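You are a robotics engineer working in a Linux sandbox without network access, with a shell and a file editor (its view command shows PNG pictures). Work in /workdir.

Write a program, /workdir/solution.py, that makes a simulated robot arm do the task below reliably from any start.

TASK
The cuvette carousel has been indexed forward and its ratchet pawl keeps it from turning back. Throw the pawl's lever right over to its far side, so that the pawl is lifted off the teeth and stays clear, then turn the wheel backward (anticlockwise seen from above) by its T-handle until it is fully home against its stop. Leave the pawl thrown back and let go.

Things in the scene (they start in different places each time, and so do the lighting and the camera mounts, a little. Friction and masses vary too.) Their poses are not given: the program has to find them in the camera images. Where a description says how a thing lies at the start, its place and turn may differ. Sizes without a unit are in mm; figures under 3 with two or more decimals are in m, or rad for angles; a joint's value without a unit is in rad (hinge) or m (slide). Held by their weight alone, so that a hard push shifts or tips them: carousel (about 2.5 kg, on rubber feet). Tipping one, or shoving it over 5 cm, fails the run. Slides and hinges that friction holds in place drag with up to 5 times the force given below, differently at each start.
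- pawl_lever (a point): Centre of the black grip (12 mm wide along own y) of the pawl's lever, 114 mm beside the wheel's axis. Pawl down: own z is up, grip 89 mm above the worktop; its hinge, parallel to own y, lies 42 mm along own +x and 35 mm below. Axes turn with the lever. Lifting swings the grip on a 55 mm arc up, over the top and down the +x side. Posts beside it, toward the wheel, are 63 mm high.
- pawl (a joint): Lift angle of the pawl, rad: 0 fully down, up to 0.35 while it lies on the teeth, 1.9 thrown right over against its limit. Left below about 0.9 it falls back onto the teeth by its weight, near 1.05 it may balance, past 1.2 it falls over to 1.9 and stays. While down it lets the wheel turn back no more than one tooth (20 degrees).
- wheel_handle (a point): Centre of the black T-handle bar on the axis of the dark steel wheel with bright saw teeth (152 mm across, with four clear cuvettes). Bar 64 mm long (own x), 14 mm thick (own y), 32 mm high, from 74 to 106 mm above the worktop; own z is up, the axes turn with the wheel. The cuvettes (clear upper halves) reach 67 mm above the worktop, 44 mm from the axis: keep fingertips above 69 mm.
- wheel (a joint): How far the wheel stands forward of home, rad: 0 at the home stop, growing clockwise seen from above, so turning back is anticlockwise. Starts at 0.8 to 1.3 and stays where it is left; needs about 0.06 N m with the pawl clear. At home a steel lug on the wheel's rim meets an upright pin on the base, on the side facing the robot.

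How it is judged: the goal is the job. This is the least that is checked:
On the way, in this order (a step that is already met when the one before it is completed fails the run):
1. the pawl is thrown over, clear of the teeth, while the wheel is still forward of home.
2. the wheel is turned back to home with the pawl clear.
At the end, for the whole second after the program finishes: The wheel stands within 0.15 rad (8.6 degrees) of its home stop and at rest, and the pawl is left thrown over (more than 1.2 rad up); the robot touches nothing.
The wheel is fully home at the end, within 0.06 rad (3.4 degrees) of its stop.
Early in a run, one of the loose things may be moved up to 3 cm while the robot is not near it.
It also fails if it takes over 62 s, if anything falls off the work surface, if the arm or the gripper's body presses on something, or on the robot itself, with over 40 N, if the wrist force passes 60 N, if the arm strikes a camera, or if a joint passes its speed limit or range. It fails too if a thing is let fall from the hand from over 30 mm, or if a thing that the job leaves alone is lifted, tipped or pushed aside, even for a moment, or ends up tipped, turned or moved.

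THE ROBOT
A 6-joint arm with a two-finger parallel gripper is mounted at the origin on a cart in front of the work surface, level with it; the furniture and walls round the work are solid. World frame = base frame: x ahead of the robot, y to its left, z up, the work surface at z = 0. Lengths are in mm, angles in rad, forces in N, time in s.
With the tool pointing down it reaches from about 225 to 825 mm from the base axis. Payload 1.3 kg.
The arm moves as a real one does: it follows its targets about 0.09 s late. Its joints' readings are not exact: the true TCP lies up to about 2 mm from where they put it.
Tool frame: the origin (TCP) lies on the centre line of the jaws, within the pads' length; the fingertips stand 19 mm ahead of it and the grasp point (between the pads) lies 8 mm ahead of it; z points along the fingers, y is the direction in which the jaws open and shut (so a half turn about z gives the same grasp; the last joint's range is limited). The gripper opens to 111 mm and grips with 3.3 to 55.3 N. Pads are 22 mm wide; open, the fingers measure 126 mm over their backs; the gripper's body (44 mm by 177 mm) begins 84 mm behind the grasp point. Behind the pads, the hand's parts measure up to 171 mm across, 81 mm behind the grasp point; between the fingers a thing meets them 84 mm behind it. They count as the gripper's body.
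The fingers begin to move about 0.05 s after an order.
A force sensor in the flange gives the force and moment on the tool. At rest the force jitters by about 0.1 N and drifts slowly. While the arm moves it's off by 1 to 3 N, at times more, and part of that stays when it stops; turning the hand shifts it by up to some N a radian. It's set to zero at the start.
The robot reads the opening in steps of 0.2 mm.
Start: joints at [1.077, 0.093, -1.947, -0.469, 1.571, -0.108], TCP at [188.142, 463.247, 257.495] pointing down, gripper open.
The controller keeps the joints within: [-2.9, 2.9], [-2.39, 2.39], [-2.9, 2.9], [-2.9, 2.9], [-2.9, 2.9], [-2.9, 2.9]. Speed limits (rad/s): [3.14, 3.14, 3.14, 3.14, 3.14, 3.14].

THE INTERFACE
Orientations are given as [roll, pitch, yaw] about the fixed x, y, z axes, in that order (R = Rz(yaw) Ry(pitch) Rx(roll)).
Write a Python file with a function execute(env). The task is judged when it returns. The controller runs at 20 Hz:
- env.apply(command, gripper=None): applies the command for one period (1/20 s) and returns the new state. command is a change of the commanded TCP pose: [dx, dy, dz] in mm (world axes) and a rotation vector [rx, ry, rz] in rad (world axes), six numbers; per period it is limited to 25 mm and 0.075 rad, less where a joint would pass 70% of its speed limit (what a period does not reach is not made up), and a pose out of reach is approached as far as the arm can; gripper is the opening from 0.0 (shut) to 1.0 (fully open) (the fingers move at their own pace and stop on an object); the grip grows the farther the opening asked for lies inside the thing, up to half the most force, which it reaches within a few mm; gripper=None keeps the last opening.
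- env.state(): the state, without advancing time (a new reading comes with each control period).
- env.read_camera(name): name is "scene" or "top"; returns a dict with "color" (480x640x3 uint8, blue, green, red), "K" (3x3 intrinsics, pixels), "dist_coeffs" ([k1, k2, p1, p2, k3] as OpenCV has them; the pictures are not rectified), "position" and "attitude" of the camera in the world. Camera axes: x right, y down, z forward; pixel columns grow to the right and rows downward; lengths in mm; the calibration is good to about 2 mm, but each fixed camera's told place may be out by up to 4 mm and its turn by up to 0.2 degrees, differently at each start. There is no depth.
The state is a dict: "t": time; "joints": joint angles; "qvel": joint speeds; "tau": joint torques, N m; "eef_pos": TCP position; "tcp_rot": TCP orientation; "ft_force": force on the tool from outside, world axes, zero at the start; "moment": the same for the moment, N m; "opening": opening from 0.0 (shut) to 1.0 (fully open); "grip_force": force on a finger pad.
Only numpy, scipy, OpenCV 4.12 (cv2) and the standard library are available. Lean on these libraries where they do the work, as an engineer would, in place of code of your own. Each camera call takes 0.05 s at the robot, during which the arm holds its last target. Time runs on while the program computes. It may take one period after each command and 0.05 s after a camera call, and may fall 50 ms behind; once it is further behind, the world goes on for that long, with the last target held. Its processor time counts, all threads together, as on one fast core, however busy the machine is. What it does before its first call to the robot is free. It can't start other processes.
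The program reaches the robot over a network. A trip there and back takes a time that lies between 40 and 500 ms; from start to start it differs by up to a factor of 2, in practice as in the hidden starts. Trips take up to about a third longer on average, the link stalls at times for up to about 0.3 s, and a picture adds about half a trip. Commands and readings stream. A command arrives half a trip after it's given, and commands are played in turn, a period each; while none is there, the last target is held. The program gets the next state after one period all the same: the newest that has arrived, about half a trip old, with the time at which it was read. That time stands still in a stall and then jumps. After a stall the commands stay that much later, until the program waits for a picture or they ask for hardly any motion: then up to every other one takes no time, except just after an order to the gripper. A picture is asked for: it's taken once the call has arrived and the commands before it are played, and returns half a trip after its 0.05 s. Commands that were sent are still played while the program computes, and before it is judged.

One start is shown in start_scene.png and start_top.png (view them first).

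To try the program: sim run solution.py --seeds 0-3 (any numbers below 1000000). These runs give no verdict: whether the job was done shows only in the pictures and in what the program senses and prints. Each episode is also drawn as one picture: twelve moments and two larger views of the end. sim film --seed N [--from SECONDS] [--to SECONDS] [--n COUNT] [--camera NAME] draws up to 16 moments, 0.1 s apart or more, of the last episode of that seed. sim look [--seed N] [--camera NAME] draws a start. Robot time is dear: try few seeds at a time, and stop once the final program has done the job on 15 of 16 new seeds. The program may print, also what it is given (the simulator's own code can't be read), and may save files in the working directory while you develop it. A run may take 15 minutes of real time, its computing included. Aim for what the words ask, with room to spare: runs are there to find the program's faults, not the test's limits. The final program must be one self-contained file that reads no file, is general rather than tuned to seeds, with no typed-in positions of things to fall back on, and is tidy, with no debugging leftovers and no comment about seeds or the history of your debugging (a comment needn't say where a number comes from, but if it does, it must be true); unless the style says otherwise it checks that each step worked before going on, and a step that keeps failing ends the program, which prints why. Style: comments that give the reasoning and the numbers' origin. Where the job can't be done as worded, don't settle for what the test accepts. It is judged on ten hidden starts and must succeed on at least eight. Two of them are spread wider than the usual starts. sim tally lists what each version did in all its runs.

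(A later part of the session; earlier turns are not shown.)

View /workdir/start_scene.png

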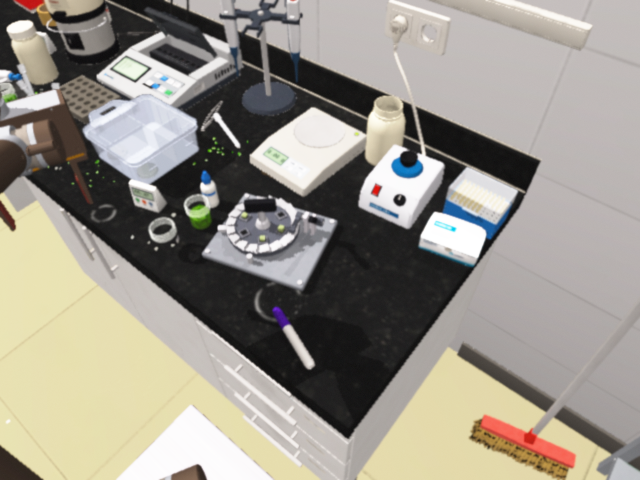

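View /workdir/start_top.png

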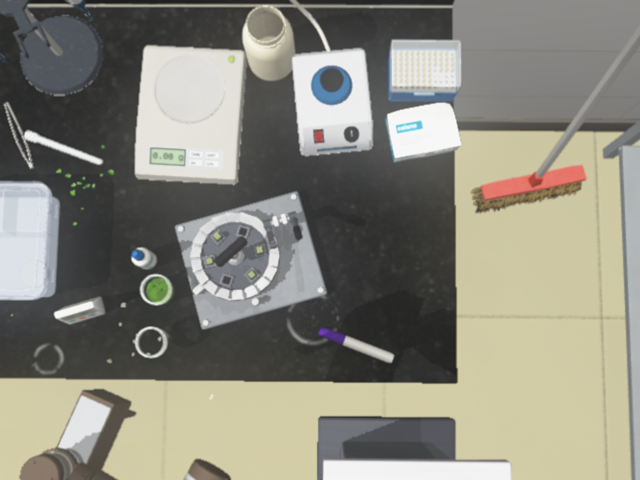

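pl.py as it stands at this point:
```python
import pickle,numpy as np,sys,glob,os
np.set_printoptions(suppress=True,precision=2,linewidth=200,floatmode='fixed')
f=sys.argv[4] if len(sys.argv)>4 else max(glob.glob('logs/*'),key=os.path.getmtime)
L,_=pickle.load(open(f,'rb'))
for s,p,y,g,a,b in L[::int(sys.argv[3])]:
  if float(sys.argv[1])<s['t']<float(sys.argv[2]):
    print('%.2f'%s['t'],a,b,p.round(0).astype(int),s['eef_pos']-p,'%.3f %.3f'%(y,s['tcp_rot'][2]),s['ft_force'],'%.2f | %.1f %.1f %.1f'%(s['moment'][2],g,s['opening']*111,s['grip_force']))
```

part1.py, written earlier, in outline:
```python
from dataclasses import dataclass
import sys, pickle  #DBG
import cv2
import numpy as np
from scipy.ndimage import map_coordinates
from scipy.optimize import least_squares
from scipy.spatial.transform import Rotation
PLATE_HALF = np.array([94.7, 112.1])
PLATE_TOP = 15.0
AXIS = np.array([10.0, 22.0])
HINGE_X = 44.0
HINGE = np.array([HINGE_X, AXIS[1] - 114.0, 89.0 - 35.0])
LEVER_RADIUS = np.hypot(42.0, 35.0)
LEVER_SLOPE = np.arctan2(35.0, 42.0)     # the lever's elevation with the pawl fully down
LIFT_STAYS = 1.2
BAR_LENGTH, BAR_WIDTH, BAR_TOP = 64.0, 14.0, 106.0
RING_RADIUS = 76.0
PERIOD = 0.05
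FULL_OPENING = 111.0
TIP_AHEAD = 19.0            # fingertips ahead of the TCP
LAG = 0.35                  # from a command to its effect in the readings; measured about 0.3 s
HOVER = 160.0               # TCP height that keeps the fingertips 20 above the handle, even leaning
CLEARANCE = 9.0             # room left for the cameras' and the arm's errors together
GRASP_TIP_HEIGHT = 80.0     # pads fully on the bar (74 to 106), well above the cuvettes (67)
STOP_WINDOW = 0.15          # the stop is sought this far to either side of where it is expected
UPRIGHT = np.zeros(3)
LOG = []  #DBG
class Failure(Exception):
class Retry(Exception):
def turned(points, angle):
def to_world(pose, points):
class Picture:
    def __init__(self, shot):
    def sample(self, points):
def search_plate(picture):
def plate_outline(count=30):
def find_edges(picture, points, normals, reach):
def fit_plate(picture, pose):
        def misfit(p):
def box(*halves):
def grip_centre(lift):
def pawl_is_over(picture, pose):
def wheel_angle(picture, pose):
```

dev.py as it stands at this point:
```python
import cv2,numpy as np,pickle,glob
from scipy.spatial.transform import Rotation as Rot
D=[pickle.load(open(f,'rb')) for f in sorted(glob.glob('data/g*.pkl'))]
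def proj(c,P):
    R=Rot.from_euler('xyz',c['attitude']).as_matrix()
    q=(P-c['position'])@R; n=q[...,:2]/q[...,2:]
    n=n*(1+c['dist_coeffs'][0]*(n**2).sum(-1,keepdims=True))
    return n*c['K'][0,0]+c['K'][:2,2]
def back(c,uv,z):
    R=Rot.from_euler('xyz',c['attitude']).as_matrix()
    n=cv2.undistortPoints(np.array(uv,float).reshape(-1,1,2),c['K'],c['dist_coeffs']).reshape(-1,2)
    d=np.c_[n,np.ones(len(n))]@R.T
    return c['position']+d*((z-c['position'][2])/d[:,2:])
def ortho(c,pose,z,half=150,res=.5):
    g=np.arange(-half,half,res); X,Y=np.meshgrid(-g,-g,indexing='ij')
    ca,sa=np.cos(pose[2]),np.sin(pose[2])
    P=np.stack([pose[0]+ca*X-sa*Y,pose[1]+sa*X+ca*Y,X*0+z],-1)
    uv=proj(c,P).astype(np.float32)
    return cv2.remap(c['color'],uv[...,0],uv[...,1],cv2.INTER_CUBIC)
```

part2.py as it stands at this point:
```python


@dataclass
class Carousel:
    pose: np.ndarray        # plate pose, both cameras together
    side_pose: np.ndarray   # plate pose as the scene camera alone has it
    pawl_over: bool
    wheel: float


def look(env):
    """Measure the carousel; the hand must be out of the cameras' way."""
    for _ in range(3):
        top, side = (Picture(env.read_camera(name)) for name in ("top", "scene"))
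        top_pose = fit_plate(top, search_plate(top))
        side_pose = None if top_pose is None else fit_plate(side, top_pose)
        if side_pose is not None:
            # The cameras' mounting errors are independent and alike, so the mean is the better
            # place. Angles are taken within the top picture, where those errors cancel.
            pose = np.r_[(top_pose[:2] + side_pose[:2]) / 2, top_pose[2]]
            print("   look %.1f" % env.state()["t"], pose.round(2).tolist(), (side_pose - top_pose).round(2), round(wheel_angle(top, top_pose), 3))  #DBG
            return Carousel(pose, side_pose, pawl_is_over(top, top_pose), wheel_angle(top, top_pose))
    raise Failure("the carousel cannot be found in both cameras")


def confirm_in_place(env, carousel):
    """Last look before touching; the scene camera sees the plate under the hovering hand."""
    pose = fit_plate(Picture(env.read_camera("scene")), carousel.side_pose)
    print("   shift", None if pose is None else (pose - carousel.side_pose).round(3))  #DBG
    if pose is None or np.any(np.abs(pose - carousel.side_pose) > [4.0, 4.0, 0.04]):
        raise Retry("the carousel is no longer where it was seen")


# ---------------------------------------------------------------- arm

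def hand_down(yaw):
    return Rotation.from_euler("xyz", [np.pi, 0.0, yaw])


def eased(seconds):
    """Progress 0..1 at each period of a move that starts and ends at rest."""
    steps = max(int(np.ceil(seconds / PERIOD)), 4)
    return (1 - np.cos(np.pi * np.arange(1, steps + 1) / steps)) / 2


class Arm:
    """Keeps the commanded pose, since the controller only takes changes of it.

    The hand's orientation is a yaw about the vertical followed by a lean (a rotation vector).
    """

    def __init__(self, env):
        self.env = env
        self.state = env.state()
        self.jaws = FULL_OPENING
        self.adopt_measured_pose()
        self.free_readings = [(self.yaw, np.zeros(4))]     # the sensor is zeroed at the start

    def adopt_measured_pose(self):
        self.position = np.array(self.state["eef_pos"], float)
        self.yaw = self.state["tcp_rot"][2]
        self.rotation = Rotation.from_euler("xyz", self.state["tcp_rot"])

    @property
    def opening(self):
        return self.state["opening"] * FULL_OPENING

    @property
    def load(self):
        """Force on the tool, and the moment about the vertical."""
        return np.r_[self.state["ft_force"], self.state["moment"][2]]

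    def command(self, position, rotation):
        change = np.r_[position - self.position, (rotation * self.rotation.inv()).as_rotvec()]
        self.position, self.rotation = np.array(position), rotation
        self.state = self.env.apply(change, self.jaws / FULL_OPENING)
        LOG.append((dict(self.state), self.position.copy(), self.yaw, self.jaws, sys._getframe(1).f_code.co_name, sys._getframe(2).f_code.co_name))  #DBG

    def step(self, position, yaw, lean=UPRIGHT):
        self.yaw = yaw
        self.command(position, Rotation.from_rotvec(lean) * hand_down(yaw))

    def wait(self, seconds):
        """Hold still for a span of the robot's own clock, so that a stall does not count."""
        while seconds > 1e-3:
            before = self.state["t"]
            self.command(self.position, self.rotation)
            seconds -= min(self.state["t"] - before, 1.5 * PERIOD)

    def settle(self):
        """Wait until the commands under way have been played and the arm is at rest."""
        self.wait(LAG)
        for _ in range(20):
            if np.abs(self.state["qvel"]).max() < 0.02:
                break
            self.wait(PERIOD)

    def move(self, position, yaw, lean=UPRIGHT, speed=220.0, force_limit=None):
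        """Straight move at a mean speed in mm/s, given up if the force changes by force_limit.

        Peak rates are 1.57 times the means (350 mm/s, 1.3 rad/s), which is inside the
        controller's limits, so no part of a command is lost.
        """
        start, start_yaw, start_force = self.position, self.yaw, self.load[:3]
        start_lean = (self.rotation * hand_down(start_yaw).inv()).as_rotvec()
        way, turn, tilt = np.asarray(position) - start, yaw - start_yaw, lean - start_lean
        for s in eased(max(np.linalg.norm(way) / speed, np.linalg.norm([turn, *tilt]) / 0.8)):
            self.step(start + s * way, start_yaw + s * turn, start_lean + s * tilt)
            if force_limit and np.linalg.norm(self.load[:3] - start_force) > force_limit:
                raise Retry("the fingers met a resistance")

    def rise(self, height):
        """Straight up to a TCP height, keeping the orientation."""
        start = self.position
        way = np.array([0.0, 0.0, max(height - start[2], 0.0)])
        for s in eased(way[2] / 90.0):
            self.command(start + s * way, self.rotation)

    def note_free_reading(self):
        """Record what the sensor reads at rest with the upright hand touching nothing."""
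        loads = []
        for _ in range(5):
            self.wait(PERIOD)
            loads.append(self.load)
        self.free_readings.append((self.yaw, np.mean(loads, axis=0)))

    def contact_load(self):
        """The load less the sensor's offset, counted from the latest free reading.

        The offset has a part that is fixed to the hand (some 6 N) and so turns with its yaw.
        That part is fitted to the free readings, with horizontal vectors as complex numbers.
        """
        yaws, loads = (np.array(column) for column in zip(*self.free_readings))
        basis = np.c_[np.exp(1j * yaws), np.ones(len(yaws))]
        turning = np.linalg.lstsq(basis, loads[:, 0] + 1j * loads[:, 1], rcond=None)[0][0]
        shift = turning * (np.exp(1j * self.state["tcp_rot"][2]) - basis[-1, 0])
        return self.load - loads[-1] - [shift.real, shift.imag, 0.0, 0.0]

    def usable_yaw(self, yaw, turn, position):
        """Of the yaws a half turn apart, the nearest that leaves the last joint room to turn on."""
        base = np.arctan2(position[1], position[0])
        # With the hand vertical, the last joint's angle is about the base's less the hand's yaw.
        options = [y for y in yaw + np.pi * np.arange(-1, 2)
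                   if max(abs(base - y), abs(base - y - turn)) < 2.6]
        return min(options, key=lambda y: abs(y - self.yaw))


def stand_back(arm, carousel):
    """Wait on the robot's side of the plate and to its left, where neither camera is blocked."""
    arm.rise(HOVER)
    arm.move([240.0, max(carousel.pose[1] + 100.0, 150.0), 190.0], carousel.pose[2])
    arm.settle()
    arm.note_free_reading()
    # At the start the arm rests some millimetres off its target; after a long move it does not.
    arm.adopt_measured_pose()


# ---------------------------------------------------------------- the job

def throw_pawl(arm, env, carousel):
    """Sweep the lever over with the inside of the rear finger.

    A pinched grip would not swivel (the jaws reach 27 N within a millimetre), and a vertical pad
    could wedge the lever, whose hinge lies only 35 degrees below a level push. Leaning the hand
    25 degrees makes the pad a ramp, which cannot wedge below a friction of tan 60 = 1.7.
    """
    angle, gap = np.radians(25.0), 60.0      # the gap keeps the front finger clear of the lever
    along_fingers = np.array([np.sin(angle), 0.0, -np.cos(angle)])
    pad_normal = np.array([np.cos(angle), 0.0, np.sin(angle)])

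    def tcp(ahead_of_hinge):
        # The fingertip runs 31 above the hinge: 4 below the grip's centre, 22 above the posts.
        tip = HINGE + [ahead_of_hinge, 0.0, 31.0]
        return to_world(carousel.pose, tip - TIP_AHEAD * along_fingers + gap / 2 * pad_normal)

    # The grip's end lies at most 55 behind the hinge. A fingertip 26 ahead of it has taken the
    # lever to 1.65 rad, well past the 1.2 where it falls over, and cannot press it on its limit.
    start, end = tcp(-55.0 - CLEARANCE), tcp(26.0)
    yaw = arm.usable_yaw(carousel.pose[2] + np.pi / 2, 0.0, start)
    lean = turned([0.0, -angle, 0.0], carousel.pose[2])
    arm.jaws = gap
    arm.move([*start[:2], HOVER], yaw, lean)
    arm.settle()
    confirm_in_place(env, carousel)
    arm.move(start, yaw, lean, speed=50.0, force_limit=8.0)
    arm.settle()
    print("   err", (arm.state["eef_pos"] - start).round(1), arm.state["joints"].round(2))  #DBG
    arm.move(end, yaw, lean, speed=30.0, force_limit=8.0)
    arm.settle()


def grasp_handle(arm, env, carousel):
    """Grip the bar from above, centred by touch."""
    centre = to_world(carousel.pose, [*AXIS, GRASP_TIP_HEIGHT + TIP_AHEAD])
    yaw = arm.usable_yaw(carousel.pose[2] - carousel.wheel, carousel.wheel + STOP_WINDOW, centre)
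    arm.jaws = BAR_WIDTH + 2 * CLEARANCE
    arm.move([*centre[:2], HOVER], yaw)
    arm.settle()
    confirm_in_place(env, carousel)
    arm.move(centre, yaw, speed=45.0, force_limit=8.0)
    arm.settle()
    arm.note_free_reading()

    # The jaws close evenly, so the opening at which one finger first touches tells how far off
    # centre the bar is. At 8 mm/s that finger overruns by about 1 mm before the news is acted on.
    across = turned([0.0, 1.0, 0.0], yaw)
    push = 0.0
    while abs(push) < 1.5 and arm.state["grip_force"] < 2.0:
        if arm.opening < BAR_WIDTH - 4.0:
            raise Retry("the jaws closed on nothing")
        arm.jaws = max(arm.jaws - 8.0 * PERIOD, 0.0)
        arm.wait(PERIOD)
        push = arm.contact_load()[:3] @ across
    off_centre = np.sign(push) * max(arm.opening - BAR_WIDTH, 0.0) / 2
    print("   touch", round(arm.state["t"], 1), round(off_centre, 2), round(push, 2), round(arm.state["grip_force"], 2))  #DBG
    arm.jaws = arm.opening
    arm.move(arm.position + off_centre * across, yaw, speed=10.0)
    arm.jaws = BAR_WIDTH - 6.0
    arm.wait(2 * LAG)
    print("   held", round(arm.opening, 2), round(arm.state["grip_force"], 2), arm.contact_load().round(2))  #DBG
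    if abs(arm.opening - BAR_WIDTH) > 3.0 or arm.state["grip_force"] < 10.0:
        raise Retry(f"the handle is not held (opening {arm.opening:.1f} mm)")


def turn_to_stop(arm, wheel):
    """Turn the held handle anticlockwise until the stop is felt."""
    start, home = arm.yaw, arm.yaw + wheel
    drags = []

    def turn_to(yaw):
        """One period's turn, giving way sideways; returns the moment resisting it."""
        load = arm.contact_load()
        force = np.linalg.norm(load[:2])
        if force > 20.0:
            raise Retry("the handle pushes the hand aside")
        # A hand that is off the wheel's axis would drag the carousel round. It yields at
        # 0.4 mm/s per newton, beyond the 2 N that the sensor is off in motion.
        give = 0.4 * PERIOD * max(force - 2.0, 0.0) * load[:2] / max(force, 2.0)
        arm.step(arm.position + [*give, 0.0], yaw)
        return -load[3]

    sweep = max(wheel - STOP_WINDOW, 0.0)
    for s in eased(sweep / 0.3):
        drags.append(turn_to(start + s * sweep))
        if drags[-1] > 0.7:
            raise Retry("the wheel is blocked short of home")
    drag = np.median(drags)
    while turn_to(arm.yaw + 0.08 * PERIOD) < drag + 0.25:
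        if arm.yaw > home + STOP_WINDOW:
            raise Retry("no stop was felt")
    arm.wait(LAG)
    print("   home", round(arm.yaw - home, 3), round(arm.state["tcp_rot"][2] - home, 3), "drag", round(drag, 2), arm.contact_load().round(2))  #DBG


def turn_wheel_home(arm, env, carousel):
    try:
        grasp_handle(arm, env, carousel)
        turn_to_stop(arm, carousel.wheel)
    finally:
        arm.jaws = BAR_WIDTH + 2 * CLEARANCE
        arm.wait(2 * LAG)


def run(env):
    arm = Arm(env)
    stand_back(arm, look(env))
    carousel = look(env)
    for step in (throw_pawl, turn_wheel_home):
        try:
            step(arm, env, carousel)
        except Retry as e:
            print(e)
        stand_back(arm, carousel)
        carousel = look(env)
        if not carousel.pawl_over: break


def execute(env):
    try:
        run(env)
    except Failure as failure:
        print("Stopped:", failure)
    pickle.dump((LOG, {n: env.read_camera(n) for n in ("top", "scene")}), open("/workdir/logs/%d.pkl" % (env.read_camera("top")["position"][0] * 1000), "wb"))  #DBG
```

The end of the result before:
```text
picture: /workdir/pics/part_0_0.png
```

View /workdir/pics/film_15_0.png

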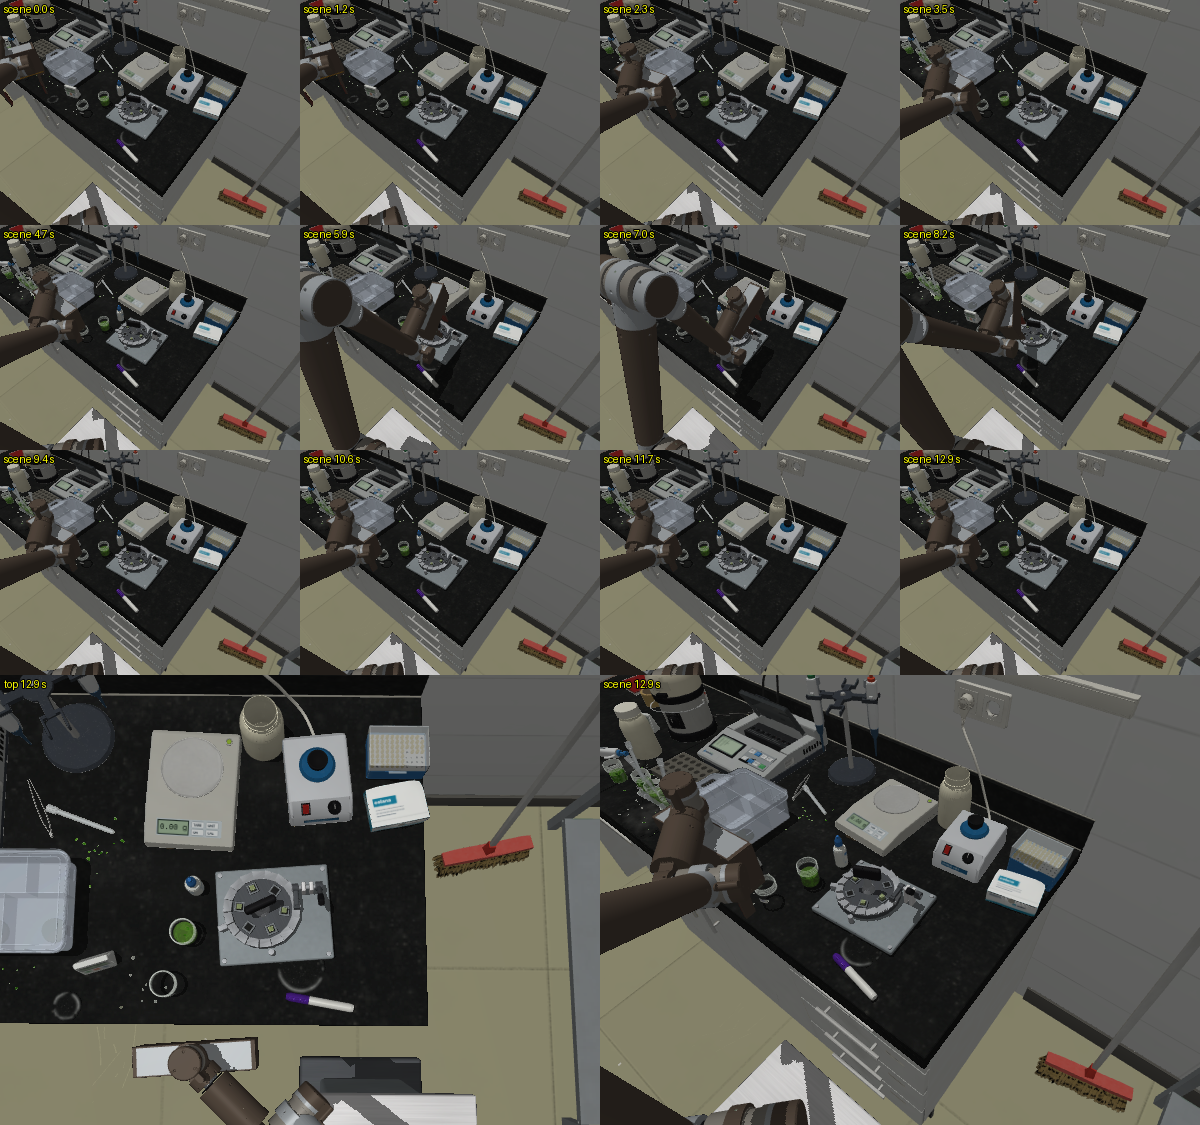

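```bash
cd /workdir; python3 - <<'E'
s=open('part2.py').read()
s=s.replace("    side_pose: np.ndarray   # plate pose as the scene camera alone has it","    seen: dict              # plate pose as each camera alone has it")
s=s.replace("            return Carousel(pose, side_pose, pawl_is_over(top, top_pose), wheel_angle(top, top_pose))",
'''            return Carousel(pose, {"top": top_pose, "scene": side_pose},
                            pawl_is_over(top, top_pose), wheel_angle(top, top_pose))''')
a=s.index('def confirm_in_place');b=s.index('# ---------------------------------------------------------------- arm')
s=s[:a]+'''def confirm_in_place(env, carousel):
    """Last look before touching, with whichever camera sees enough past the hovering arm."""
    for name, before in carousel.seen.items():
        now = fit_plate(Picture(env.read_camera(name)), before)
        print("   shift", name, None if now is None else (now - before).round(3))  #DBG
        if now is not None and np.all(np.abs(now - before) < [3.0, 3.0, 0.03]):
            return
    raise Retry("the carousel is no longer where it was seen")


'''+s[b:]
a=s.index('    def usable_yaw');b=s.index('def stand_back')
s=s[:a]+'''
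def usable_yaw(yaw, turn, position):
    """Of the equal yaws a half turn apart, the one that keeps the last joint near its middle.

    With the hand down, that joint's angle is about the bearing from the base less the hand's yaw.
    """
    joint = np.arctan2(position[1], position[0]) - (yaw + turn / 2)
    return yaw + np.pi * np.round(joint / np.pi)


'''+s[b:]
s=s.replace('arm.usable_yaw','usable_yaw')
open('part2.py','w').write(s)
E
cat part1.py part2.py > d.py; sim run d.py --seeds 0;python3 pl.py 7 40 3 | grep -v stand_back
```

```text
seed 0: ran (37.78 s, 0.9 s of it while the program computed)
  peaks (forces smoothed over 0.04 s; joint_speed as a share of its limit): {'wrist_N': 12.76, 'joint_speed': 0.57}
  printed:
       look 0.8 [497.16, 234.38, 0.07] [-4.32 -0.12  0.  ] 1.201
       lift 0.24 0.22
       look 4.0 [497.21, 234.32, 0.07] [-4.23 -0.2   0.  ] 1.203
       lift 0.24 0.22
       shift top [0.02  0.213 0.   ]
       err [ 0.  -0.   0.1] [ 0.19  0.53 -2.36 -1.75  1.52 -1.47]
       look 15.7 [496.94, 234.36, 0.07] [-4.75 -0.25 -0.  ] 1.201
       lift 0.9299999999999999 0.48
       shift top [ 0.032 -0.002  0.001]
       touch 23.2 -1.95 -1.5 0.74
       held 13.92 27.65 [ 0.38  0.06 -1.23 -0.01]
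       home 0.074 0.048 drag 0.24 [-4.66  0.16 -5.99 -0.81]
       look 35.5 [496.3, 233.79, 0.09] [-4.88 -0.16  0.01] -0.0
       lift 0.9299999999999999 0.48
seed 0 drawn, picture: /workdir/pics/film_16_0.png
1 run
7.11 step move [503 143 153] [-0.12 -0.02  7.17] 1.645 1.647 [-3.73  0.58 -1.02] 0.02 | 60.0 60.0 0.0
7.23 step move [503 143 143] [ 0.56  0.12 15.49] 1.645 1.647 [-3.05  0.68 -0.92] 0.00 | 60.0 60.0 0.0
7.38 step move [503 143 132] [ 2.38  0.46 21.34] 1.645 1.647 [-2.56 -0.22 -0.75] 0.00 | 60.0 60.0 0.0
7.53 step move [503 143 122] [ 1.61  0.29 20.68] 1.645 1.647 [-2.62  0.44 -0.86] 0.01 | 60.0 60.0 0.0
7.71 step move [503 143 116] [ 0.59  0.11 13.73] 1.645 1.647 [-3.14  0.47 -1.06] 0.00 | 60.0 60.0 0.0
7.83 wait settle [503 143 115] [0.18 0.02 6.91] 1.645 1.647 [-2.99  0.15 -0.51] 0.02 | 60.0 60.0 0.0
8.01 wait settle [503 143 115] [-0.07 -0.01  0.60] 1.645 1.647 [-3.15 -0.18 -0.83] 0.01 | 60.0 60.0 0.0
8.15 wait settle [503 143 115] [0.01 0.02 0.11] 1.645 1.647 [-2.85  0.37 -0.56] 0.02 | 60.0 60.0 0.0
8.30 step move [503 143 115] [-0.26 -0.02  0.10] 1.645 1.647 [-2.64  0.10 -0.85] 0.02 | 60.0 60.0 0.0
8.46 step move [505 143 115] [-1.53 -0.13  0.07] 1.645 1.647 [-2.78  0.14 -0.59] 0.00 | 60.0 60.0 0.0
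8.60 step move [507 143 115] [-3.81 -0.24  0.07] 1.645 1.647 [-2.92 -0.07 -0.53] 0.02 | 60.0 60.0 0.0
8.76 step move [510 143 115] [-7.21 -0.51 -0.92] 1.645 1.647 [-2.67  0.18 -0.78] -0.00 | 60.0 60.0 0.0
8.91 step move [514 143 115] [-8.25 -0.69 -0.84] 1.645 1.646 [-3.19 -0.39 -0.79] 0.00 | 60.0 60.0 0.0
9.06 step move [519 144 115] [-8.95 -0.76 -0.42] 1.645 1.646 [-3.95 -0.31 -1.09] 0.01 | 60.0 60.0 0.0
9.21 step move [525 144 115] [-9.89 -0.81 -0.22] 1.645 1.646 [-3.70 -0.62 -1.19] 0.02 | 60.0 60.0 0.0
9.35 step move [531 145 115] [-11.13  -0.87  -0.15] 1.645 1.647 [-2.63 -0.04 -1.22] 0.01 | 60.0 60.0 0.0
9.45 step move [538 145 115] [-13.93  -1.06  -0.13] 1.645 1.647 [-3.37 -0.04 -1.01] 0.00 | 60.0 60.0 0.0
9.65 step move [545 146 115] [-13.03  -0.91  -0.28] 1.645 1.647 [-3.64 -0.90 -0.62] 0.01 | 60.0 60.0 0.2
9.81 step move [552 146 115] [-12.83  -0.92  -0.16] 1.645 1.647 [-3.56 -0.46 -0.72] 0.01 | 60.0 60.0 0.1
9.95 step move [558 147 115] [-13.23  -0.95  -0.20] 1.645 1.647 [-3.88 -0.11 -0.69] 0.01 | 60.0 60.0 0.2
10.11 step move [565 147 115] [-12.43  -0.92  -0.12] 1.645 1.647 [-3.65  0.20 -0.57] 0.01 | 60.0 60.0 0.1
10.26 step move [571 148 115] [-11.76  -0.89  -0.08] 1.645 1.647 [-4.15 -0.09 -1.06] 0.00 | 60.0 60.0 0.2
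10.40 step move [577 148 115] [-11.17  -0.84   0.01] 1.645 1.647 [-3.58  0.39 -0.77] 0.03 | 60.0 60.0 0.1
10.56 step move [582 148 115] [-9.76 -0.76 -0.15] 1.645 1.647 [-3.36  0.10 -0.81] 0.01 | 60.0 60.0 0.0
10.69 step move [586 149 115] [-8.96 -0.70 -0.12] 1.645 1.647 [-2.78 -0.04 -0.53] 0.02 | 60.0 60.0 0.0
10.86 step move [589 149 115] [-6.83 -0.52 -0.12] 1.645 1.647 [-3.39 -0.07 -0.77] 0.03 | 60.0 60.0 0.0
10.98 step move [591 149 115] [-5.71 -0.43 -0.11] 1.645 1.647 [-2.83 -0.08 -1.31] 0.01 | 60.0 60.0 0.0
11.16 step move [593 149 115] [-3.26 -0.24 -0.09] 1.645 1.647 [-3.86  0.05 -1.41] 0.01 | 60.0 60.0 0.0
11.31 wait settle [593 149 115] [-1.39 -0.09 -0.08] 1.645 1.647 [-3.72 -0.22 -1.45] -0.00 | 60.0 60.0 0.0
11.46 wait settle [593 149 115] [-0.33 -0.01 -0.07] 1.645 1.647 [-3.10 -0.19 -1.25] 0.01 | 60.0 60.0 0.0
11.61 wait settle [593 149 115] [-0.15  0.01 -0.06] 1.645 1.647 [-3.66 -0.06 -1.38] 0.01 | 60.0 60.0 0.0
12.21 step move [592 149 160] [  0.23  -0.39 -20.31] 1.643 1.647 [-3.15 -0.54 -0.65] 0.00 | 60.0 60.0 0.0
12.34 step move [585 154 161] [ 8.24 -4.38 -6.99] 1.609 1.647 [-2.94  0.30 -0.60] 0.01 | 60.0 60.0 0.0
12.51 step move [568 162 162] [ 24.17 -13.15  -3.02] 1.535 1.639 [-2.58  0.76 -1.99] 0.02 | 60.0 60.0 0.0
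12.66 step move [544 175 164] [ 41.88 -22.98  -1.49] 1.426 1.597 [-1.68 -0.54 -0.62] 0.01 | 60.0 60.0 0.0
12.80 step move [512 191 167] [ 56.51 -29.93  -2.57] 1.287 1.530 [-2.10  0.42 -0.69] 0.01 | 60.0 60.0 0.0
12.94 step move [476 210 170] [ 69.27 -36.28  -3.42] 1.125 1.430 [-1.13 -0.44 -0.53] 0.00 | 60.0 60.0 0.0
13.08 step move [437 231 173] [ 79.24 -41.02  -3.99] 0.950 1.302 [0.78 0.14 0.41] 0.00 | 60.0 60.0 0.0
13.24 step move [396 252 177] [ 81.51 -41.61  -3.86] 0.770 1.130 [ 0.25 -0.00 -0.61] -0.01 | 60.0 60.0 0.0
13.41 step move [357 273 180] [ 77.04 -38.67  -3.17] 0.594 0.924 [ 2.43 -0.18  0.12] -0.01 | 60.0 60.0 0.0
13.55 step move [321 292 183] [ 75.32 -37.60  -2.77] 0.433 0.744 [ 2.31 -0.58  0.37] -0.02 | 60.0 60.0 0.0
13.71 step move [289 308 186] [ 65.16 -31.80  -1.74] 0.294 0.556 [ 2.97 -2.13  0.03] -0.04 | 60.0 60.0 0.0
13.84 step move [265 321 188] [ 57.00 -26.87  -1.03] 0.185 0.415 [ 3.46 -3.19  0.72] -0.06 | 60.0 60.0 0.0
14.01 step move [248 330 189] [ 36.53 -17.69  -1.38] 0.111 0.268 [ 4.59 -4.02  0.64] -0.06 | 60.0 60.0 0.0
14.14 step move [241 334 190] [ 21.30 -12.28  -2.49] 0.077 0.175 [ 4.89 -3.47 -1.02] -0.06 | 60.0 60.0 0.0
14.30 wait settle [240 334 190] [ 5.07 -3.89 -1.04] 0.074 0.101 [ 4.91 -4.10 -0.25] -0.07 | 60.0 60.0 0.0
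14.46 wait settle [240 334 190] [-1.62 -0.34 -0.43] 0.074 0.073 [ 5.08 -5.06 -0.63] -0.06 | 60.0 60.0 0.0
14.59 wait note_free_reading [240 334 190] [-1.45  0.14  0.08] 0.074 0.072 [ 5.10 -4.75 -0.90] -0.06 | 60.0 60.0 0.0
14.73 wait note_free_reading [240 334 190] [-1.22  0.43  0.43] 0.074 0.074 [ 5.16 -4.92 -0.68] -0.06 | 60.0 60.0 0.0
14.91 wait note_free_reading [240 334 190] [-1.09  0.58  0.63] 0.074 0.077 [ 4.94 -4.86 -0.82] -0.06 | 60.0 60.0 0.0
15.89 step move [245 333 190] [-5.04  1.24  0.31] 0.049 0.076 [ 4.80 -4.86 -0.50] -0.06 | 32.0 60.0 0.0
16.05 step move [263 328 188] [-21.69   5.89   1.76] -0.031 0.071 [ 4.44 -4.90 -0.58] -0.05 | 32.0 51.3 0.0
16.20 step move [291 320 185] [-40.84  11.01   3.41] -0.157 0.029 [ 4.26 -5.38 -1.04] -0.06 | 32.0 33.6 0.0
16.35 step move [326 309 181] [-55.15  15.58   5.39] -0.316 -0.065 [ 4.44 -6.12 -0.44] -0.06 | 32.0 32.0 0.0
16.50 step move [365 298 176] [-64.67  18.38   6.41] -0.494 -0.200 [ 4.94 -6.12 -0.17] -0.07 | 32.0 32.0 0.0
16.65 step move [405 286 171] [-71.22  15.83   7.76] -0.676 -0.339 [ 6.02 -9.81  0.23] -0.07 | 32.0 32.0 0.0
16.80 step move [443 275 167] [-77.26  22.88   7.63] -0.843 -0.491 [ 4.06 -5.68 -0.06] -0.10 | 32.0 32.0 0.0
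16.93 step move [473 266 164] [-71.99  18.55   7.32] -0.981 -0.647 [ 5.09 -9.62 -1.06] -0.10 | 32.0 32.0 0.0
17.10 step move [494 260 161] [-47.12   8.73   5.38] -1.078 -0.849 [  4.91 -10.45   0.19] -0.12 | 32.0 32.0 0.0
17.24 step move [505 257 160] [-28.83   3.46   2.88] -1.123 -0.981 [  3.35 -11.74  -0.30] -0.11 | 32.0 32.0 0.0
17.38 wait settle [505 257 160] [-8.36 -3.56  0.41] -1.126 -1.075 [  3.08 -12.10  -1.05] -0.13 | 32.0 32.0 0.0
17.54 wait settle [505 257 160] [ 2.64 -6.20 -1.03] -1.126 -1.127 [  2.72 -11.84  -0.87] -0.11 | 32.0 32.0 0.0
17.70 wait settle [505 257 160] [ 2.66 -3.67 -0.92] -1.126 -1.133 [  2.03 -11.75  -0.70] -0.11 | 32.0 32.0 0.0
17.84 wait settle [505 257 160] [ 2.30 -3.24 -0.98] -1.126 -1.132 [  2.25 -11.44  -0.54] -0.13 | 32.0 32.0 0.0
18.32 step move [505 257 158] [ 0.93 -0.67  0.67] -1.126 -1.127 [  2.83 -12.34  -0.46] -0.11 | 32.0 32.0 0.0
18.38 step move [505 257 153] [ 0.91 -0.64  5.60] -1.126 -1.127 [  2.58 -11.91  -0.39] -0.12 | 32.0 32.0 0.0
18.61 step move [505 257 146] [ 1.05 -0.56 12.75] -1.126 -1.127 [  2.15 -12.32  -0.66] -0.13 | 32.0 32.0 0.0
18.76 step move [505 257 136] [ 3.20  0.39 20.36] -1.126 -1.127 [  2.45 -11.69  -0.06] -0.13 | 32.0 32.0 0.0
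18.92 step move [505 257 126] [ 2.46  0.09 21.91] -1.126 -1.127 [  3.01 -11.76  -0.28] -0.12 | 32.0 32.0 0.0
19.07 step move [505 257 116] [ 1.62 -0.18 21.55] -1.126 -1.127 [  2.04 -12.16  -0.39] -0.11 | 32.0 32.0 0.0
19.21 step move [505 257 108] [ 1.21 -0.34 19.88] -1.126 -1.127 [  2.37 -11.63  -0.05] -0.11 | 32.0 32.0 0.0
19.37 step move [505 257 102] [ 1.00 -0.42 15.12] -1.126 -1.127 [  2.05 -12.27  -1.06] -0.11 | 32.0 32.0 0.0
19.52 step move [505 257  99] [ 0.91 -0.45  9.29] -1.126 -1.127 [  2.80 -11.78   0.21] -0.13 | 32.0 32.0 0.0
19.67 wait settle [505 257  99] [ 0.88 -0.46  3.15] -1.126 -1.127 [  2.22 -11.24  -0.42] -0.10 | 32.0 32.0 0.0
19.82 wait settle [505 257  99] [ 0.87 -0.46 -0.16] -1.126 -1.127 [  2.32 -12.11  -0.01] -0.11 | 32.0 32.0 0.0
19.97 wait settle [505 257  99] [ 1.00 -0.40 -0.53] -1.126 -1.127 [  2.72 -11.99   0.08] -0.12 | 32.0 32.0 0.0
20.11 wait note_free_reading [505 257  99] [ 1.00 -0.40 -0.53] -1.126 -1.127 [  2.76 -11.95  -0.09] -0.12 | 32.0 32.0 0.0
20.27 wait note_free_reading [505 257  99] [ 0.99 -0.36 -0.53] -1.126 -1.127 [  2.57 -11.60  -0.24] -0.12 | 32.0 32.0 0.0
20.41 wait grasp_handle [505 257  99] [ 0.99 -0.35 -0.53] -1.126 -1.127 [  2.30 -11.48  -0.07] -0.11 | 31.2 32.0 0.0
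20.56 wait grasp_handle [505 257  99] [ 0.99 -0.35 -0.53] -1.126 -1.127 [  2.70 -11.91  -0.17] -0.11 | 30.4 31.8 0.0
20.72 wait grasp_handle [505 257  99] [ 0.99 -0.35 -0.53] -1.126 -1.127 [  2.64 -11.82  -0.11] -0.11 | 29.2 31.1 0.0
20.85 wait grasp_handle [505 257  99] [ 0.99 -0.35 -0.53] -1.126 -1.127 [  2.53 -11.98   0.01] -0.13 | 28.4 30.2 0.0
20.99 wait grasp_handle [505 257  99] [ 0.99 -0.35 -0.53] -1.126 -1.127 [  2.64 -11.77  -0.23] -0.10 | 27.6 29.1 0.0
21.15 wait grasp_handle [505 257  99] [ 0.98 -0.35 -0.54] -1.126 -1.127 [  2.78 -11.63  -0.32] -0.11 | 26.8 28.4 0.0
21.31 wait grasp_handle [505 257  99] [ 0.98 -0.36 -0.54] -1.126 -1.127 [  2.41 -11.87  -0.48] -0.11 | 25.6 27.7 0.0
21.47 wait grasp_handle [505 257  99] [ 0.98 -0.36 -0.54] -1.126 -1.127 [  2.38 -11.82  -0.34] -0.12 | 24.8 26.6 0.0
21.58 wait grasp_handle [505 257  99] [ 0.98 -0.35 -0.54] -1.126 -1.127 [  2.51 -11.71  -0.39] -0.13 | 24.0 25.7 0.0
21.76 wait grasp_handle [505 257  99] [ 0.98 -0.36 -0.54] -1.126 -1.127 [  2.48 -11.59  -0.13] -0.11 | 23.2 24.6 0.0
21.90 wait grasp_handle [505 257  99] [ 0.98 -0.36 -0.54] -1.126 -1.127 [  2.55 -11.55  -0.24] -0.11 | 22.4 23.9 0.0
22.07 wait grasp_handle [505 257  99] [ 0.98 -0.36 -0.54] -1.126 -1.127 [  2.94 -11.70   0.06] -0.11 | 21.2 23.0 0.0
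22.15 wait grasp_handle [505 257  99] [ 0.98 -0.35 -0.54] -1.126 -1.127 [  2.29 -11.48  -0.29] -0.11 | 20.4 22.4 0.0
22.37 wait grasp_handle [505 257  99] [ 0.98 -0.36 -0.54] -1.126 -1.127 [  2.70 -11.25   0.07] -0.11 | 20.4 21.0 0.0
22.48 wait grasp_handle [505 257  99] [ 0.98 -0.36 -0.54] -1.126 -1.127 [  3.09 -11.61  -0.18] -0.12 | 19.6 20.8 0.0
22.66 wait grasp_handle [505 257  99] [ 0.98 -0.36 -0.54] -1.126 -1.127 [  2.60 -11.63  -0.15] -0.12 | 18.8 20.4 0.0
22.80 wait grasp_handle [505 257  99] [ 0.98 -0.36 -0.54] -1.126 -1.127 [  2.69 -11.49  -0.25] -0.11 | 18.0 20.1 0.0
22.94 wait grasp_handle [505 257  99] [ 0.98 -0.36 -0.54] -1.126 -1.127 [  2.77 -11.50  -0.09] -0.11 | 17.2 19.3 0.0
23.10 wait grasp_handle [505 257  99] [ 0.62 -0.51 -0.85] -1.126 -1.127 [  2.57 -11.77  -0.27] -0.12 | 16.4 18.4 0.0
23.27 step move [505 257  99] [ 0.65 -0.49 -0.89] -1.126 -1.126 [  0.81 -12.54   1.60] -0.12 | 17.9 17.7 1.0
23.42 step move [504 256  99] [ 1.89  0.12 -0.92] -1.126 -1.126 [ -1.19 -13.15   3.80] -0.11 | 17.9 17.0 2.0
23.54 wait grasp_handle [504 256  99] [ 1.61  0.04 -1.11] -1.126 -1.125 [ -1.44 -13.78   4.72] -0.11 | 8.0 16.5 2.5
23.72 wait grasp_handle [504 256  99] [ 1.00  0.59 -1.68] -1.126 -1.125 [  2.33 -11.71   0.13] -0.11 | 8.0 17.7 0.0
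23.83 wait grasp_handle [504 256  99] [-0.06  0.25 -2.59] -1.126 -1.125 [  2.67 -12.02  -0.48] -0.13 | 8.0 14.5 0.0
24.01 wait grasp_handle [504 256  99] [ 0.03  0.28 -2.58] -1.126 -1.126 [  2.67 -11.49  -1.04] -0.11 | 8.0 13.9 27.6
24.06 wait grasp_handle [504 256  99] [ 0.04  0.28 -2.57] -1.126 -1.126 [  2.93 -11.50  -1.53] -0.10 | 8.0 13.9 27.6
24.27 wait grasp_handle [504 256  99] [ 0.03  0.29 -2.58] -1.126 -1.126 [  2.93 -11.69  -1.41] -0.13 | 8.0 13.9 27.6
24.46 step turn_to [504 256  99] [ 0.04  0.29 -2.58] -1.122 -1.125 [  2.82 -11.88  -1.34] -0.14 | 8.0 13.9 27.6
24.61 step turn_to [504 256  99] [ 0.02  0.27 -2.55] -1.108 -1.125 [  4.57 -10.70  -3.43] -0.15 | 8.0 13.9 27.6
24.77 step turn_to [504 256  99] [-0.03  0.23 -2.52] -1.085 -1.123 [ 5.47 -9.94 -6.41] -0.30 | 8.0 13.9 27.7
24.92 step turn_to [504 256  99] [-0.13  0.14 -2.49] -1.054 -1.110 [ 6.98 -8.81 -8.82] -0.37 | 8.0 13.9 27.7
25.07 step turn_to [504 256  99] [-0.29  0.03 -2.48] -1.015 -1.087 [ 8.07 -8.28 -9.61] -0.37 | 8.0 13.9 27.7
25.22 step turn_to [504 257  99] [-0.48 -0.09 -2.48] -0.968 -1.056 [ 8.35 -8.36 -9.54] -0.38 | 8.0 13.9 27.7
25.34 step turn_to [504 257  99] [-0.68 -0.21 -2.47] -0.915 -1.024 [  8.22  -7.63 -10.04] -0.37 | 8.0 13.9 27.7
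25.51 step turn_to [504 257  99] [-0.89 -0.35 -2.47] -0.857 -0.974 [ 9.48 -7.83 -9.94] -0.36 | 8.0 13.9 27.7
25.65 step turn_to [505 257  99] [-1.19 -0.50 -2.48] -0.794 -0.924 [ 9.03 -7.52 -9.71] -0.38 | 8.0 13.9 27.7
25.78 step turn_to [505 257  99] [-1.37 -0.62 -2.47] -0.727 -0.873 [ 9.66 -6.52 -9.72] -0.38 | 8.0 13.9 27.7
25.78 step turn_to [505 257  99] [-1.62 -0.79 -2.47] -0.659 -0.873 [ 9.66 -6.52 -9.72] -0.38 | 8.0 13.9 27.7
26.11 step turn_to [505 257  99] [-1.89 -0.94 -2.48] -0.589 -0.775 [10.14 -6.77 -9.17] -0.37 | 8.0 13.9 27.7
26.27 step turn_to [506 258  99] [-2.10 -1.04 -2.47] -0.520 -0.719 [ 10.18  -6.11 -10.66] -0.37 | 8.0 13.9 27.7
26.42 step turn_to [506 258  99] [-2.38 -1.18 -2.47] -0.452 -0.651 [10.06 -6.44 -9.75] -0.37 | 8.0 13.9 27.7
26.55 step turn_to [506 258  99] [-2.58 -1.27 -2.47] -0.386 -0.589 [ 10.72  -5.36 -10.76] -0.36 | 8.0 13.9 27.7
26.68 step turn_to [506 258  99] [-2.87 -1.42 -2.48] -0.325 -0.531 [10.02 -4.91 -9.82] -0.35 | 8.0 13.9 27.7
26.85 step turn_to [507 258  99] [-3.06 -1.49 -2.47] -0.268 -0.452 [  9.83  -4.56 -10.30] -0.36 | 8.0 13.9 27.7
26.92 step turn_to [507 258  99] [-3.29 -1.63 -2.47] -0.217 -0.423 [ 10.62  -4.21 -10.23] -0.36 | 8.0 13.9 27.7
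27.17 step turn_to [507 258  99] [-3.51 -1.72 -2.47] -0.173 -0.319 [ 10.18  -3.94 -10.45] -0.34 | 8.0 13.9 27.7
27.29 step turn_to [507 259  99] [-3.69 -1.81 -2.47] -0.136 -0.272 [ 10.60  -3.60 -11.36] -0.34 | 8.0 13.9 27.7
27.47 step turn_to [507 259  99] [-3.87 -1.89 -2.46] -0.108 -0.214 [  9.66  -3.02 -10.60] -0.34 | 8.0 13.9 27.7
27.60 step turn_to [508 259  99] [-4.03 -1.99 -2.46] -0.088 -0.175 [  9.55  -2.88 -11.12] -0.32 | 8.0 13.9 27.7
27.76 step turn_to [508 259  99] [-4.17 -2.08 -2.46] -0.078 -0.137 [  9.25  -2.70 -11.63] -0.32 | 8.0 13.9 27.7
27.91 step turn_to [508 259  99] [-4.29 -2.16 -2.46] -0.071 -0.109 [  8.99  -3.18 -11.76] -0.33 | 8.0 13.9 27.7
28.05 step turn_to [508 259  99] [-4.27 -2.17 -2.45] -0.059 -0.090 [  4.75  -4.43 -11.74] -0.31 | 8.0 13.9 27.7
28.21 step turn_to [508 259  99] [-4.09 -2.10 -2.50] -0.047 -0.079 [-2.14 -6.95 -8.17] -0.31 | 8.0 13.9 27.7
28.36 step turn_to [508 259  99] [-3.68 -2.00 -2.51] -0.035 -0.071 [-3.57 -7.83 -6.17] -0.30 | 8.0 13.9 27.7
28.42 step turn_to [507 259  99] [-3.24 -1.90 -2.52] -0.023 -0.067 [-4.18 -7.79 -5.91] -0.30 | 8.0 13.9 27.7
28.42 step turn_to [507 259  99] [-2.79 -1.79 -2.52] -0.011 -0.067 [-4.18 -7.79 -5.91] -0.30 | 8.0 13.9 27.7
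28.77 step turn_to [506 259  99] [-2.37 -1.68 -2.52] 0.001 -0.039 [-3.67 -7.15 -6.56] -0.30 | 8.0 13.9 27.7
28.95 step turn_to [506 259  99] [-1.95 -1.59 -2.51] 0.013 -0.029 [-3.50 -7.39 -6.43] -0.31 | 8.0 13.9 27.7
29.12 step turn_to [505 259  99] [-1.55 -1.48 -2.51] 0.025 -0.015 [-3.38 -7.61 -6.48] -0.30 | 8.0 13.9 27.7
29.27 step turn_to [505 258  99] [-1.15 -1.36 -2.51] 0.037 -0.004 [-3.58 -7.57 -6.54] -0.30 | 8.0 13.9 27.7
29.40 step turn_to [505 258  99] [-0.73 -1.24 -2.51] 0.049 0.007 [-3.71 -7.47 -6.67] -0.31 | 8.0 13.9 27.7
29.55 step turn_to [504 258  99] [-0.32 -1.14 -2.51] 0.061 0.019 [-3.84 -6.96 -7.00] -0.30 | 8.0 13.9 27.7
29.71 step turn_to [504 258  99] [ 0.11 -1.04 -2.51] 0.073 0.031 [-3.37 -6.96 -7.06] -0.31 | 8.0 13.9 27.7
29.82 step turn_to [503 258  99] [ 0.51 -0.96 -2.51] 0.085 0.041 [-3.54 -6.38 -6.61] -0.29 | 8.0 13.9 27.7
30.02 step turn_to [503 258  99] [ 0.92 -0.88 -2.51] 0.097 0.056 [-3.65 -6.53 -6.97] -0.30 | 8.0 13.9 27.7
30.15 step turn_to [503 258  99] [ 1.32 -0.78 -2.51] 0.109 0.066 [-3.73 -6.79 -6.49] -0.29 | 8.0 13.9 27.7
30.15 step turn_to [502 258  99] [ 1.73 -0.69 -2.51] 0.121 0.066 [-3.73 -6.79 -6.49] -0.29 | 8.0 13.9 27.7
30.45 step turn_to [502 258  99] [ 2.04 -0.62 -2.51] 0.133 0.088 [-1.77 -5.72 -6.61] -0.38 | 8.0 13.9 27.7
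30.62 step turn_to [501 258  99] [ 2.29 -0.59 -2.51] 0.145 0.095 [-1.22 -5.12 -5.84] -0.66 | 8.0 13.9 27.9
30.75 wait turn_to_stop [501 258  99] [ 2.37 -0.59 -2.51] 0.149 0.102 [-1.07 -4.60 -5.76] -0.79 | 8.0 13.9 28.1
30.92 wait turn_to_stop [501 258  99] [ 2.42 -0.59 -2.50] 0.149 0.115 [ 0.08 -4.60 -6.22] -0.81 | 8.0 14.1 28.4
31.07 wait turn_wheel_home [501 258  99] [ 2.49 -0.60 -2.49] 0.149 0.131 [ 1.39 -3.86 -6.95] -0.84 | 32.0 14.3 28.7
31.21 wait turn_wheel_home [501 258  99] [ 2.39 -0.61 -2.43] 0.149 0.139 [  5.79  -2.12 -10.97] -0.94 | 32.0 14.5 29.2
31.33 wait turn_wheel_home [501 258  99] [ 5.82 -0.77  3.19] 0.149 0.178 [ 5.23 -3.80  1.79] -0.02 | 32.0 20.8 0.0
31.52 wait turn_wheel_home [501 258  99] [ 6.34 -0.48  5.86] 0.149 0.177 [ 5.06 -3.78  0.56] -0.04 | 32.0 31.6 0.0
31.67 wait turn_wheel_home [501 258  99] [ 4.71 -0.42  4.70] 0.149 0.177 [ 4.75 -4.02 -0.14] -0.04 | 32.0 32.0 0.0
32.56 step move [497 259 160] [  3.46  -2.83 -26.87] 0.147 0.160 [ 4.71 -3.96 -0.45] -0.04 | 32.0 32.0 0.0
32.70 step move [476 265 163] [ 24.62  -8.81 -12.41] 0.141 0.159 [ 5.26 -3.68 -0.02] -0.06 | 32.0 32.0 0.0
32.87 step move [441 276 167] [ 60.78 -18.87  -7.88] 0.131 0.153 [ 5.03 -4.14 -0.26] -0.05 | 32.0 32.0 0.0
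33.01 step move [395 289 172] [102.77 -32.89  -9.14] 0.118 0.138 [ 5.59 -4.49  0.20] -0.06 | 32.0 32.0 0.0
33.14 step move [346 303 178] [127.55 -38.15 -13.77] 0.105 0.136 [ 6.44 -3.08 -1.68] -0.06 | 32.0 32.0 0.0
33.29 step move [301 317 183] [137.30 -42.88 -14.14] 0.092 0.125 [ 6.66 -4.50  0.10] -0.05 | 32.0 32.0 0.0
33.47 step move [265 327 187] [117.95 -35.33 -11.55] 0.082 0.111 [ 4.65 -3.99  0.15] -0.06 | 32.0 32.0 0.0
33.62 step move [244 333 190] [ 90.98 -25.92  -7.35] 0.076 0.099 [ 5.95 -3.43 -0.89] -0.08 | 32.0 32.0 0.0
33.73 wait settle [240 334 190] [ 59.13 -15.11  -3.74] 0.075 0.095 [ 4.69 -4.45 -0.67] -0.06 | 32.0 32.0 0.0
33.92 wait settle [240 334 190] [17.89 -2.50  0.96] 0.075 0.087 [ 5.08 -4.94  0.70] -0.05 | 32.0 32.0 0.0
34.06 wait settle [240 334 190] [2.49 1.85 2.23] 0.075 0.082 [ 5.19 -4.40  0.04] -0.06 | 32.0 32.0 0.0
34.21 wait settle [240 334 190] [0.60 0.82 0.94] 0.075 0.077 [ 5.07 -4.58 -0.27] -0.05 | 32.0 32.0 0.0
34.37 wait note_free_reading [240 334 190] [0.38 0.40 0.50] 0.075 0.077 [ 5.53 -4.86 -0.06] -0.06 | 32.0 32.0 0.0
34.39 wait note_free_reading [240 334 190] [0.36 0.36 0.46] 0.075 0.077 [ 5.25 -4.65 -0.30] -0.05 | 32.0 32.0 0.0
34.67 wait note_free_reading [240 334 190] [0.23 0.10 0.20] 0.075 0.076 [ 5.55 -4.47  0.10] -0.06 | 32.0 32.0 0.0
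```

View /workdir/pics/film_16_0.png

```bash
cd /workdir; cat > endv.py <<'E'
import sys,os
from part1 import *
from dev import ortho,glob
fs=sorted(glob.glob('logs/*'),key=os.path.getmtime)[-int(sys.argv[1]):];out=[]
for f in fs:
    _,d=pickle.load(open(f,'rb'));T=Picture(d['top']);p=fit_plate(T,search_plate(T));print(f,p.round(2),round(wheel_angle(T,p),3))
    k=2 if len(fs)>2 else 1
    out.append(np.vstack([ortho(d[n],p,50,140,.4*k) for n in('top','scene')]))
while len(out)>4 and len(out)%4: out.append(out[0]*0)
cv2.imwrite('z.png',np.vstack([np.hstack(out[i:i+4]) for i in range(0,len(out),4)]))
E
python3 endv.py 1
```

View /workdir/z.png

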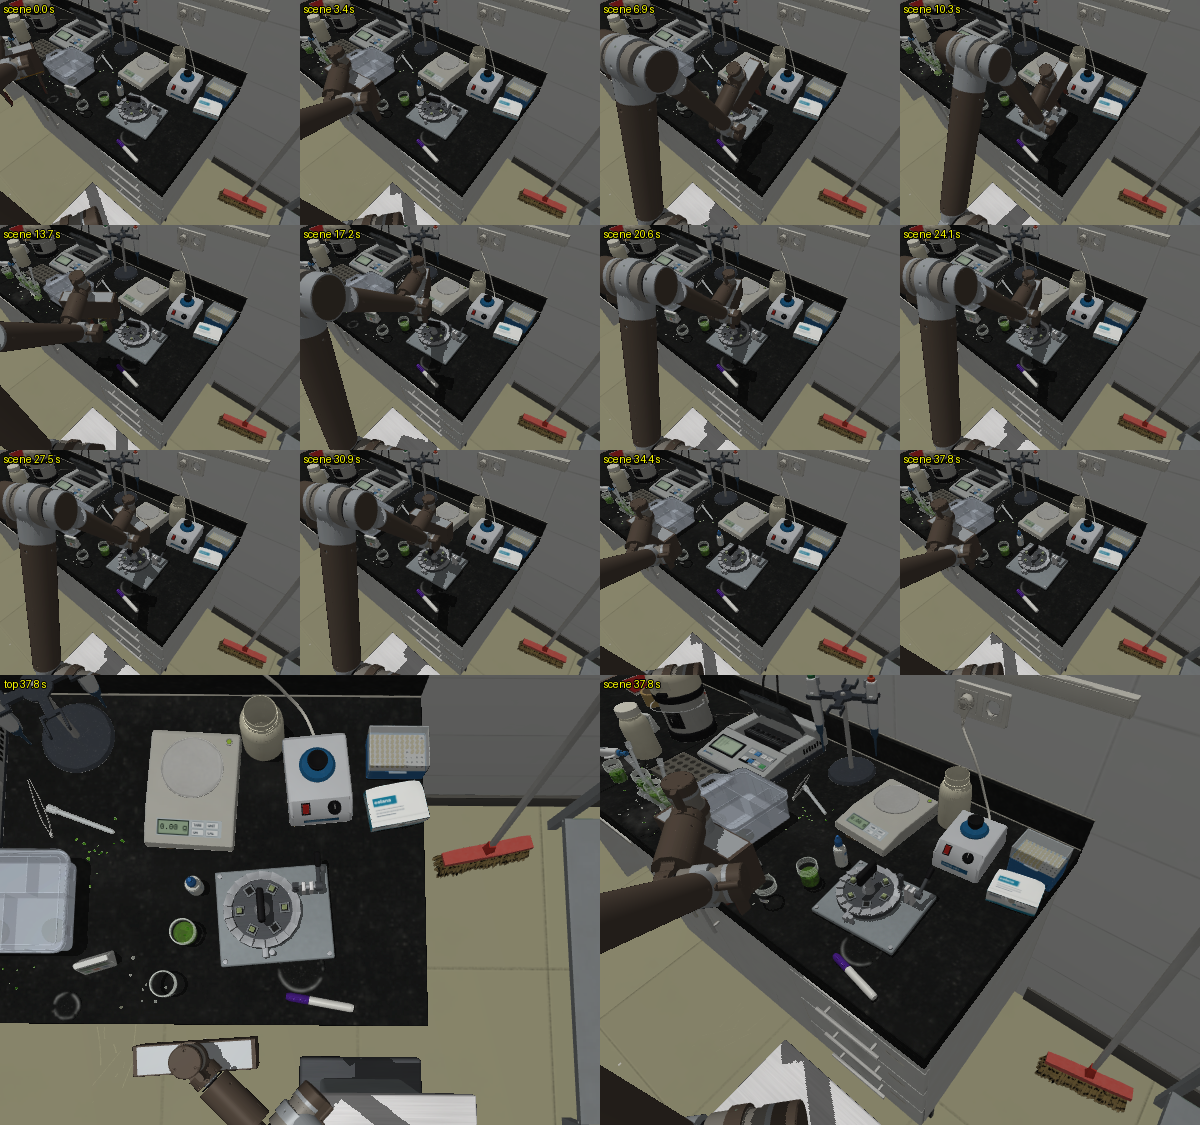

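```text
logs/317045.pkl [4.9872e+02 2.3388e+02 9.0000e-02] 0.001
```

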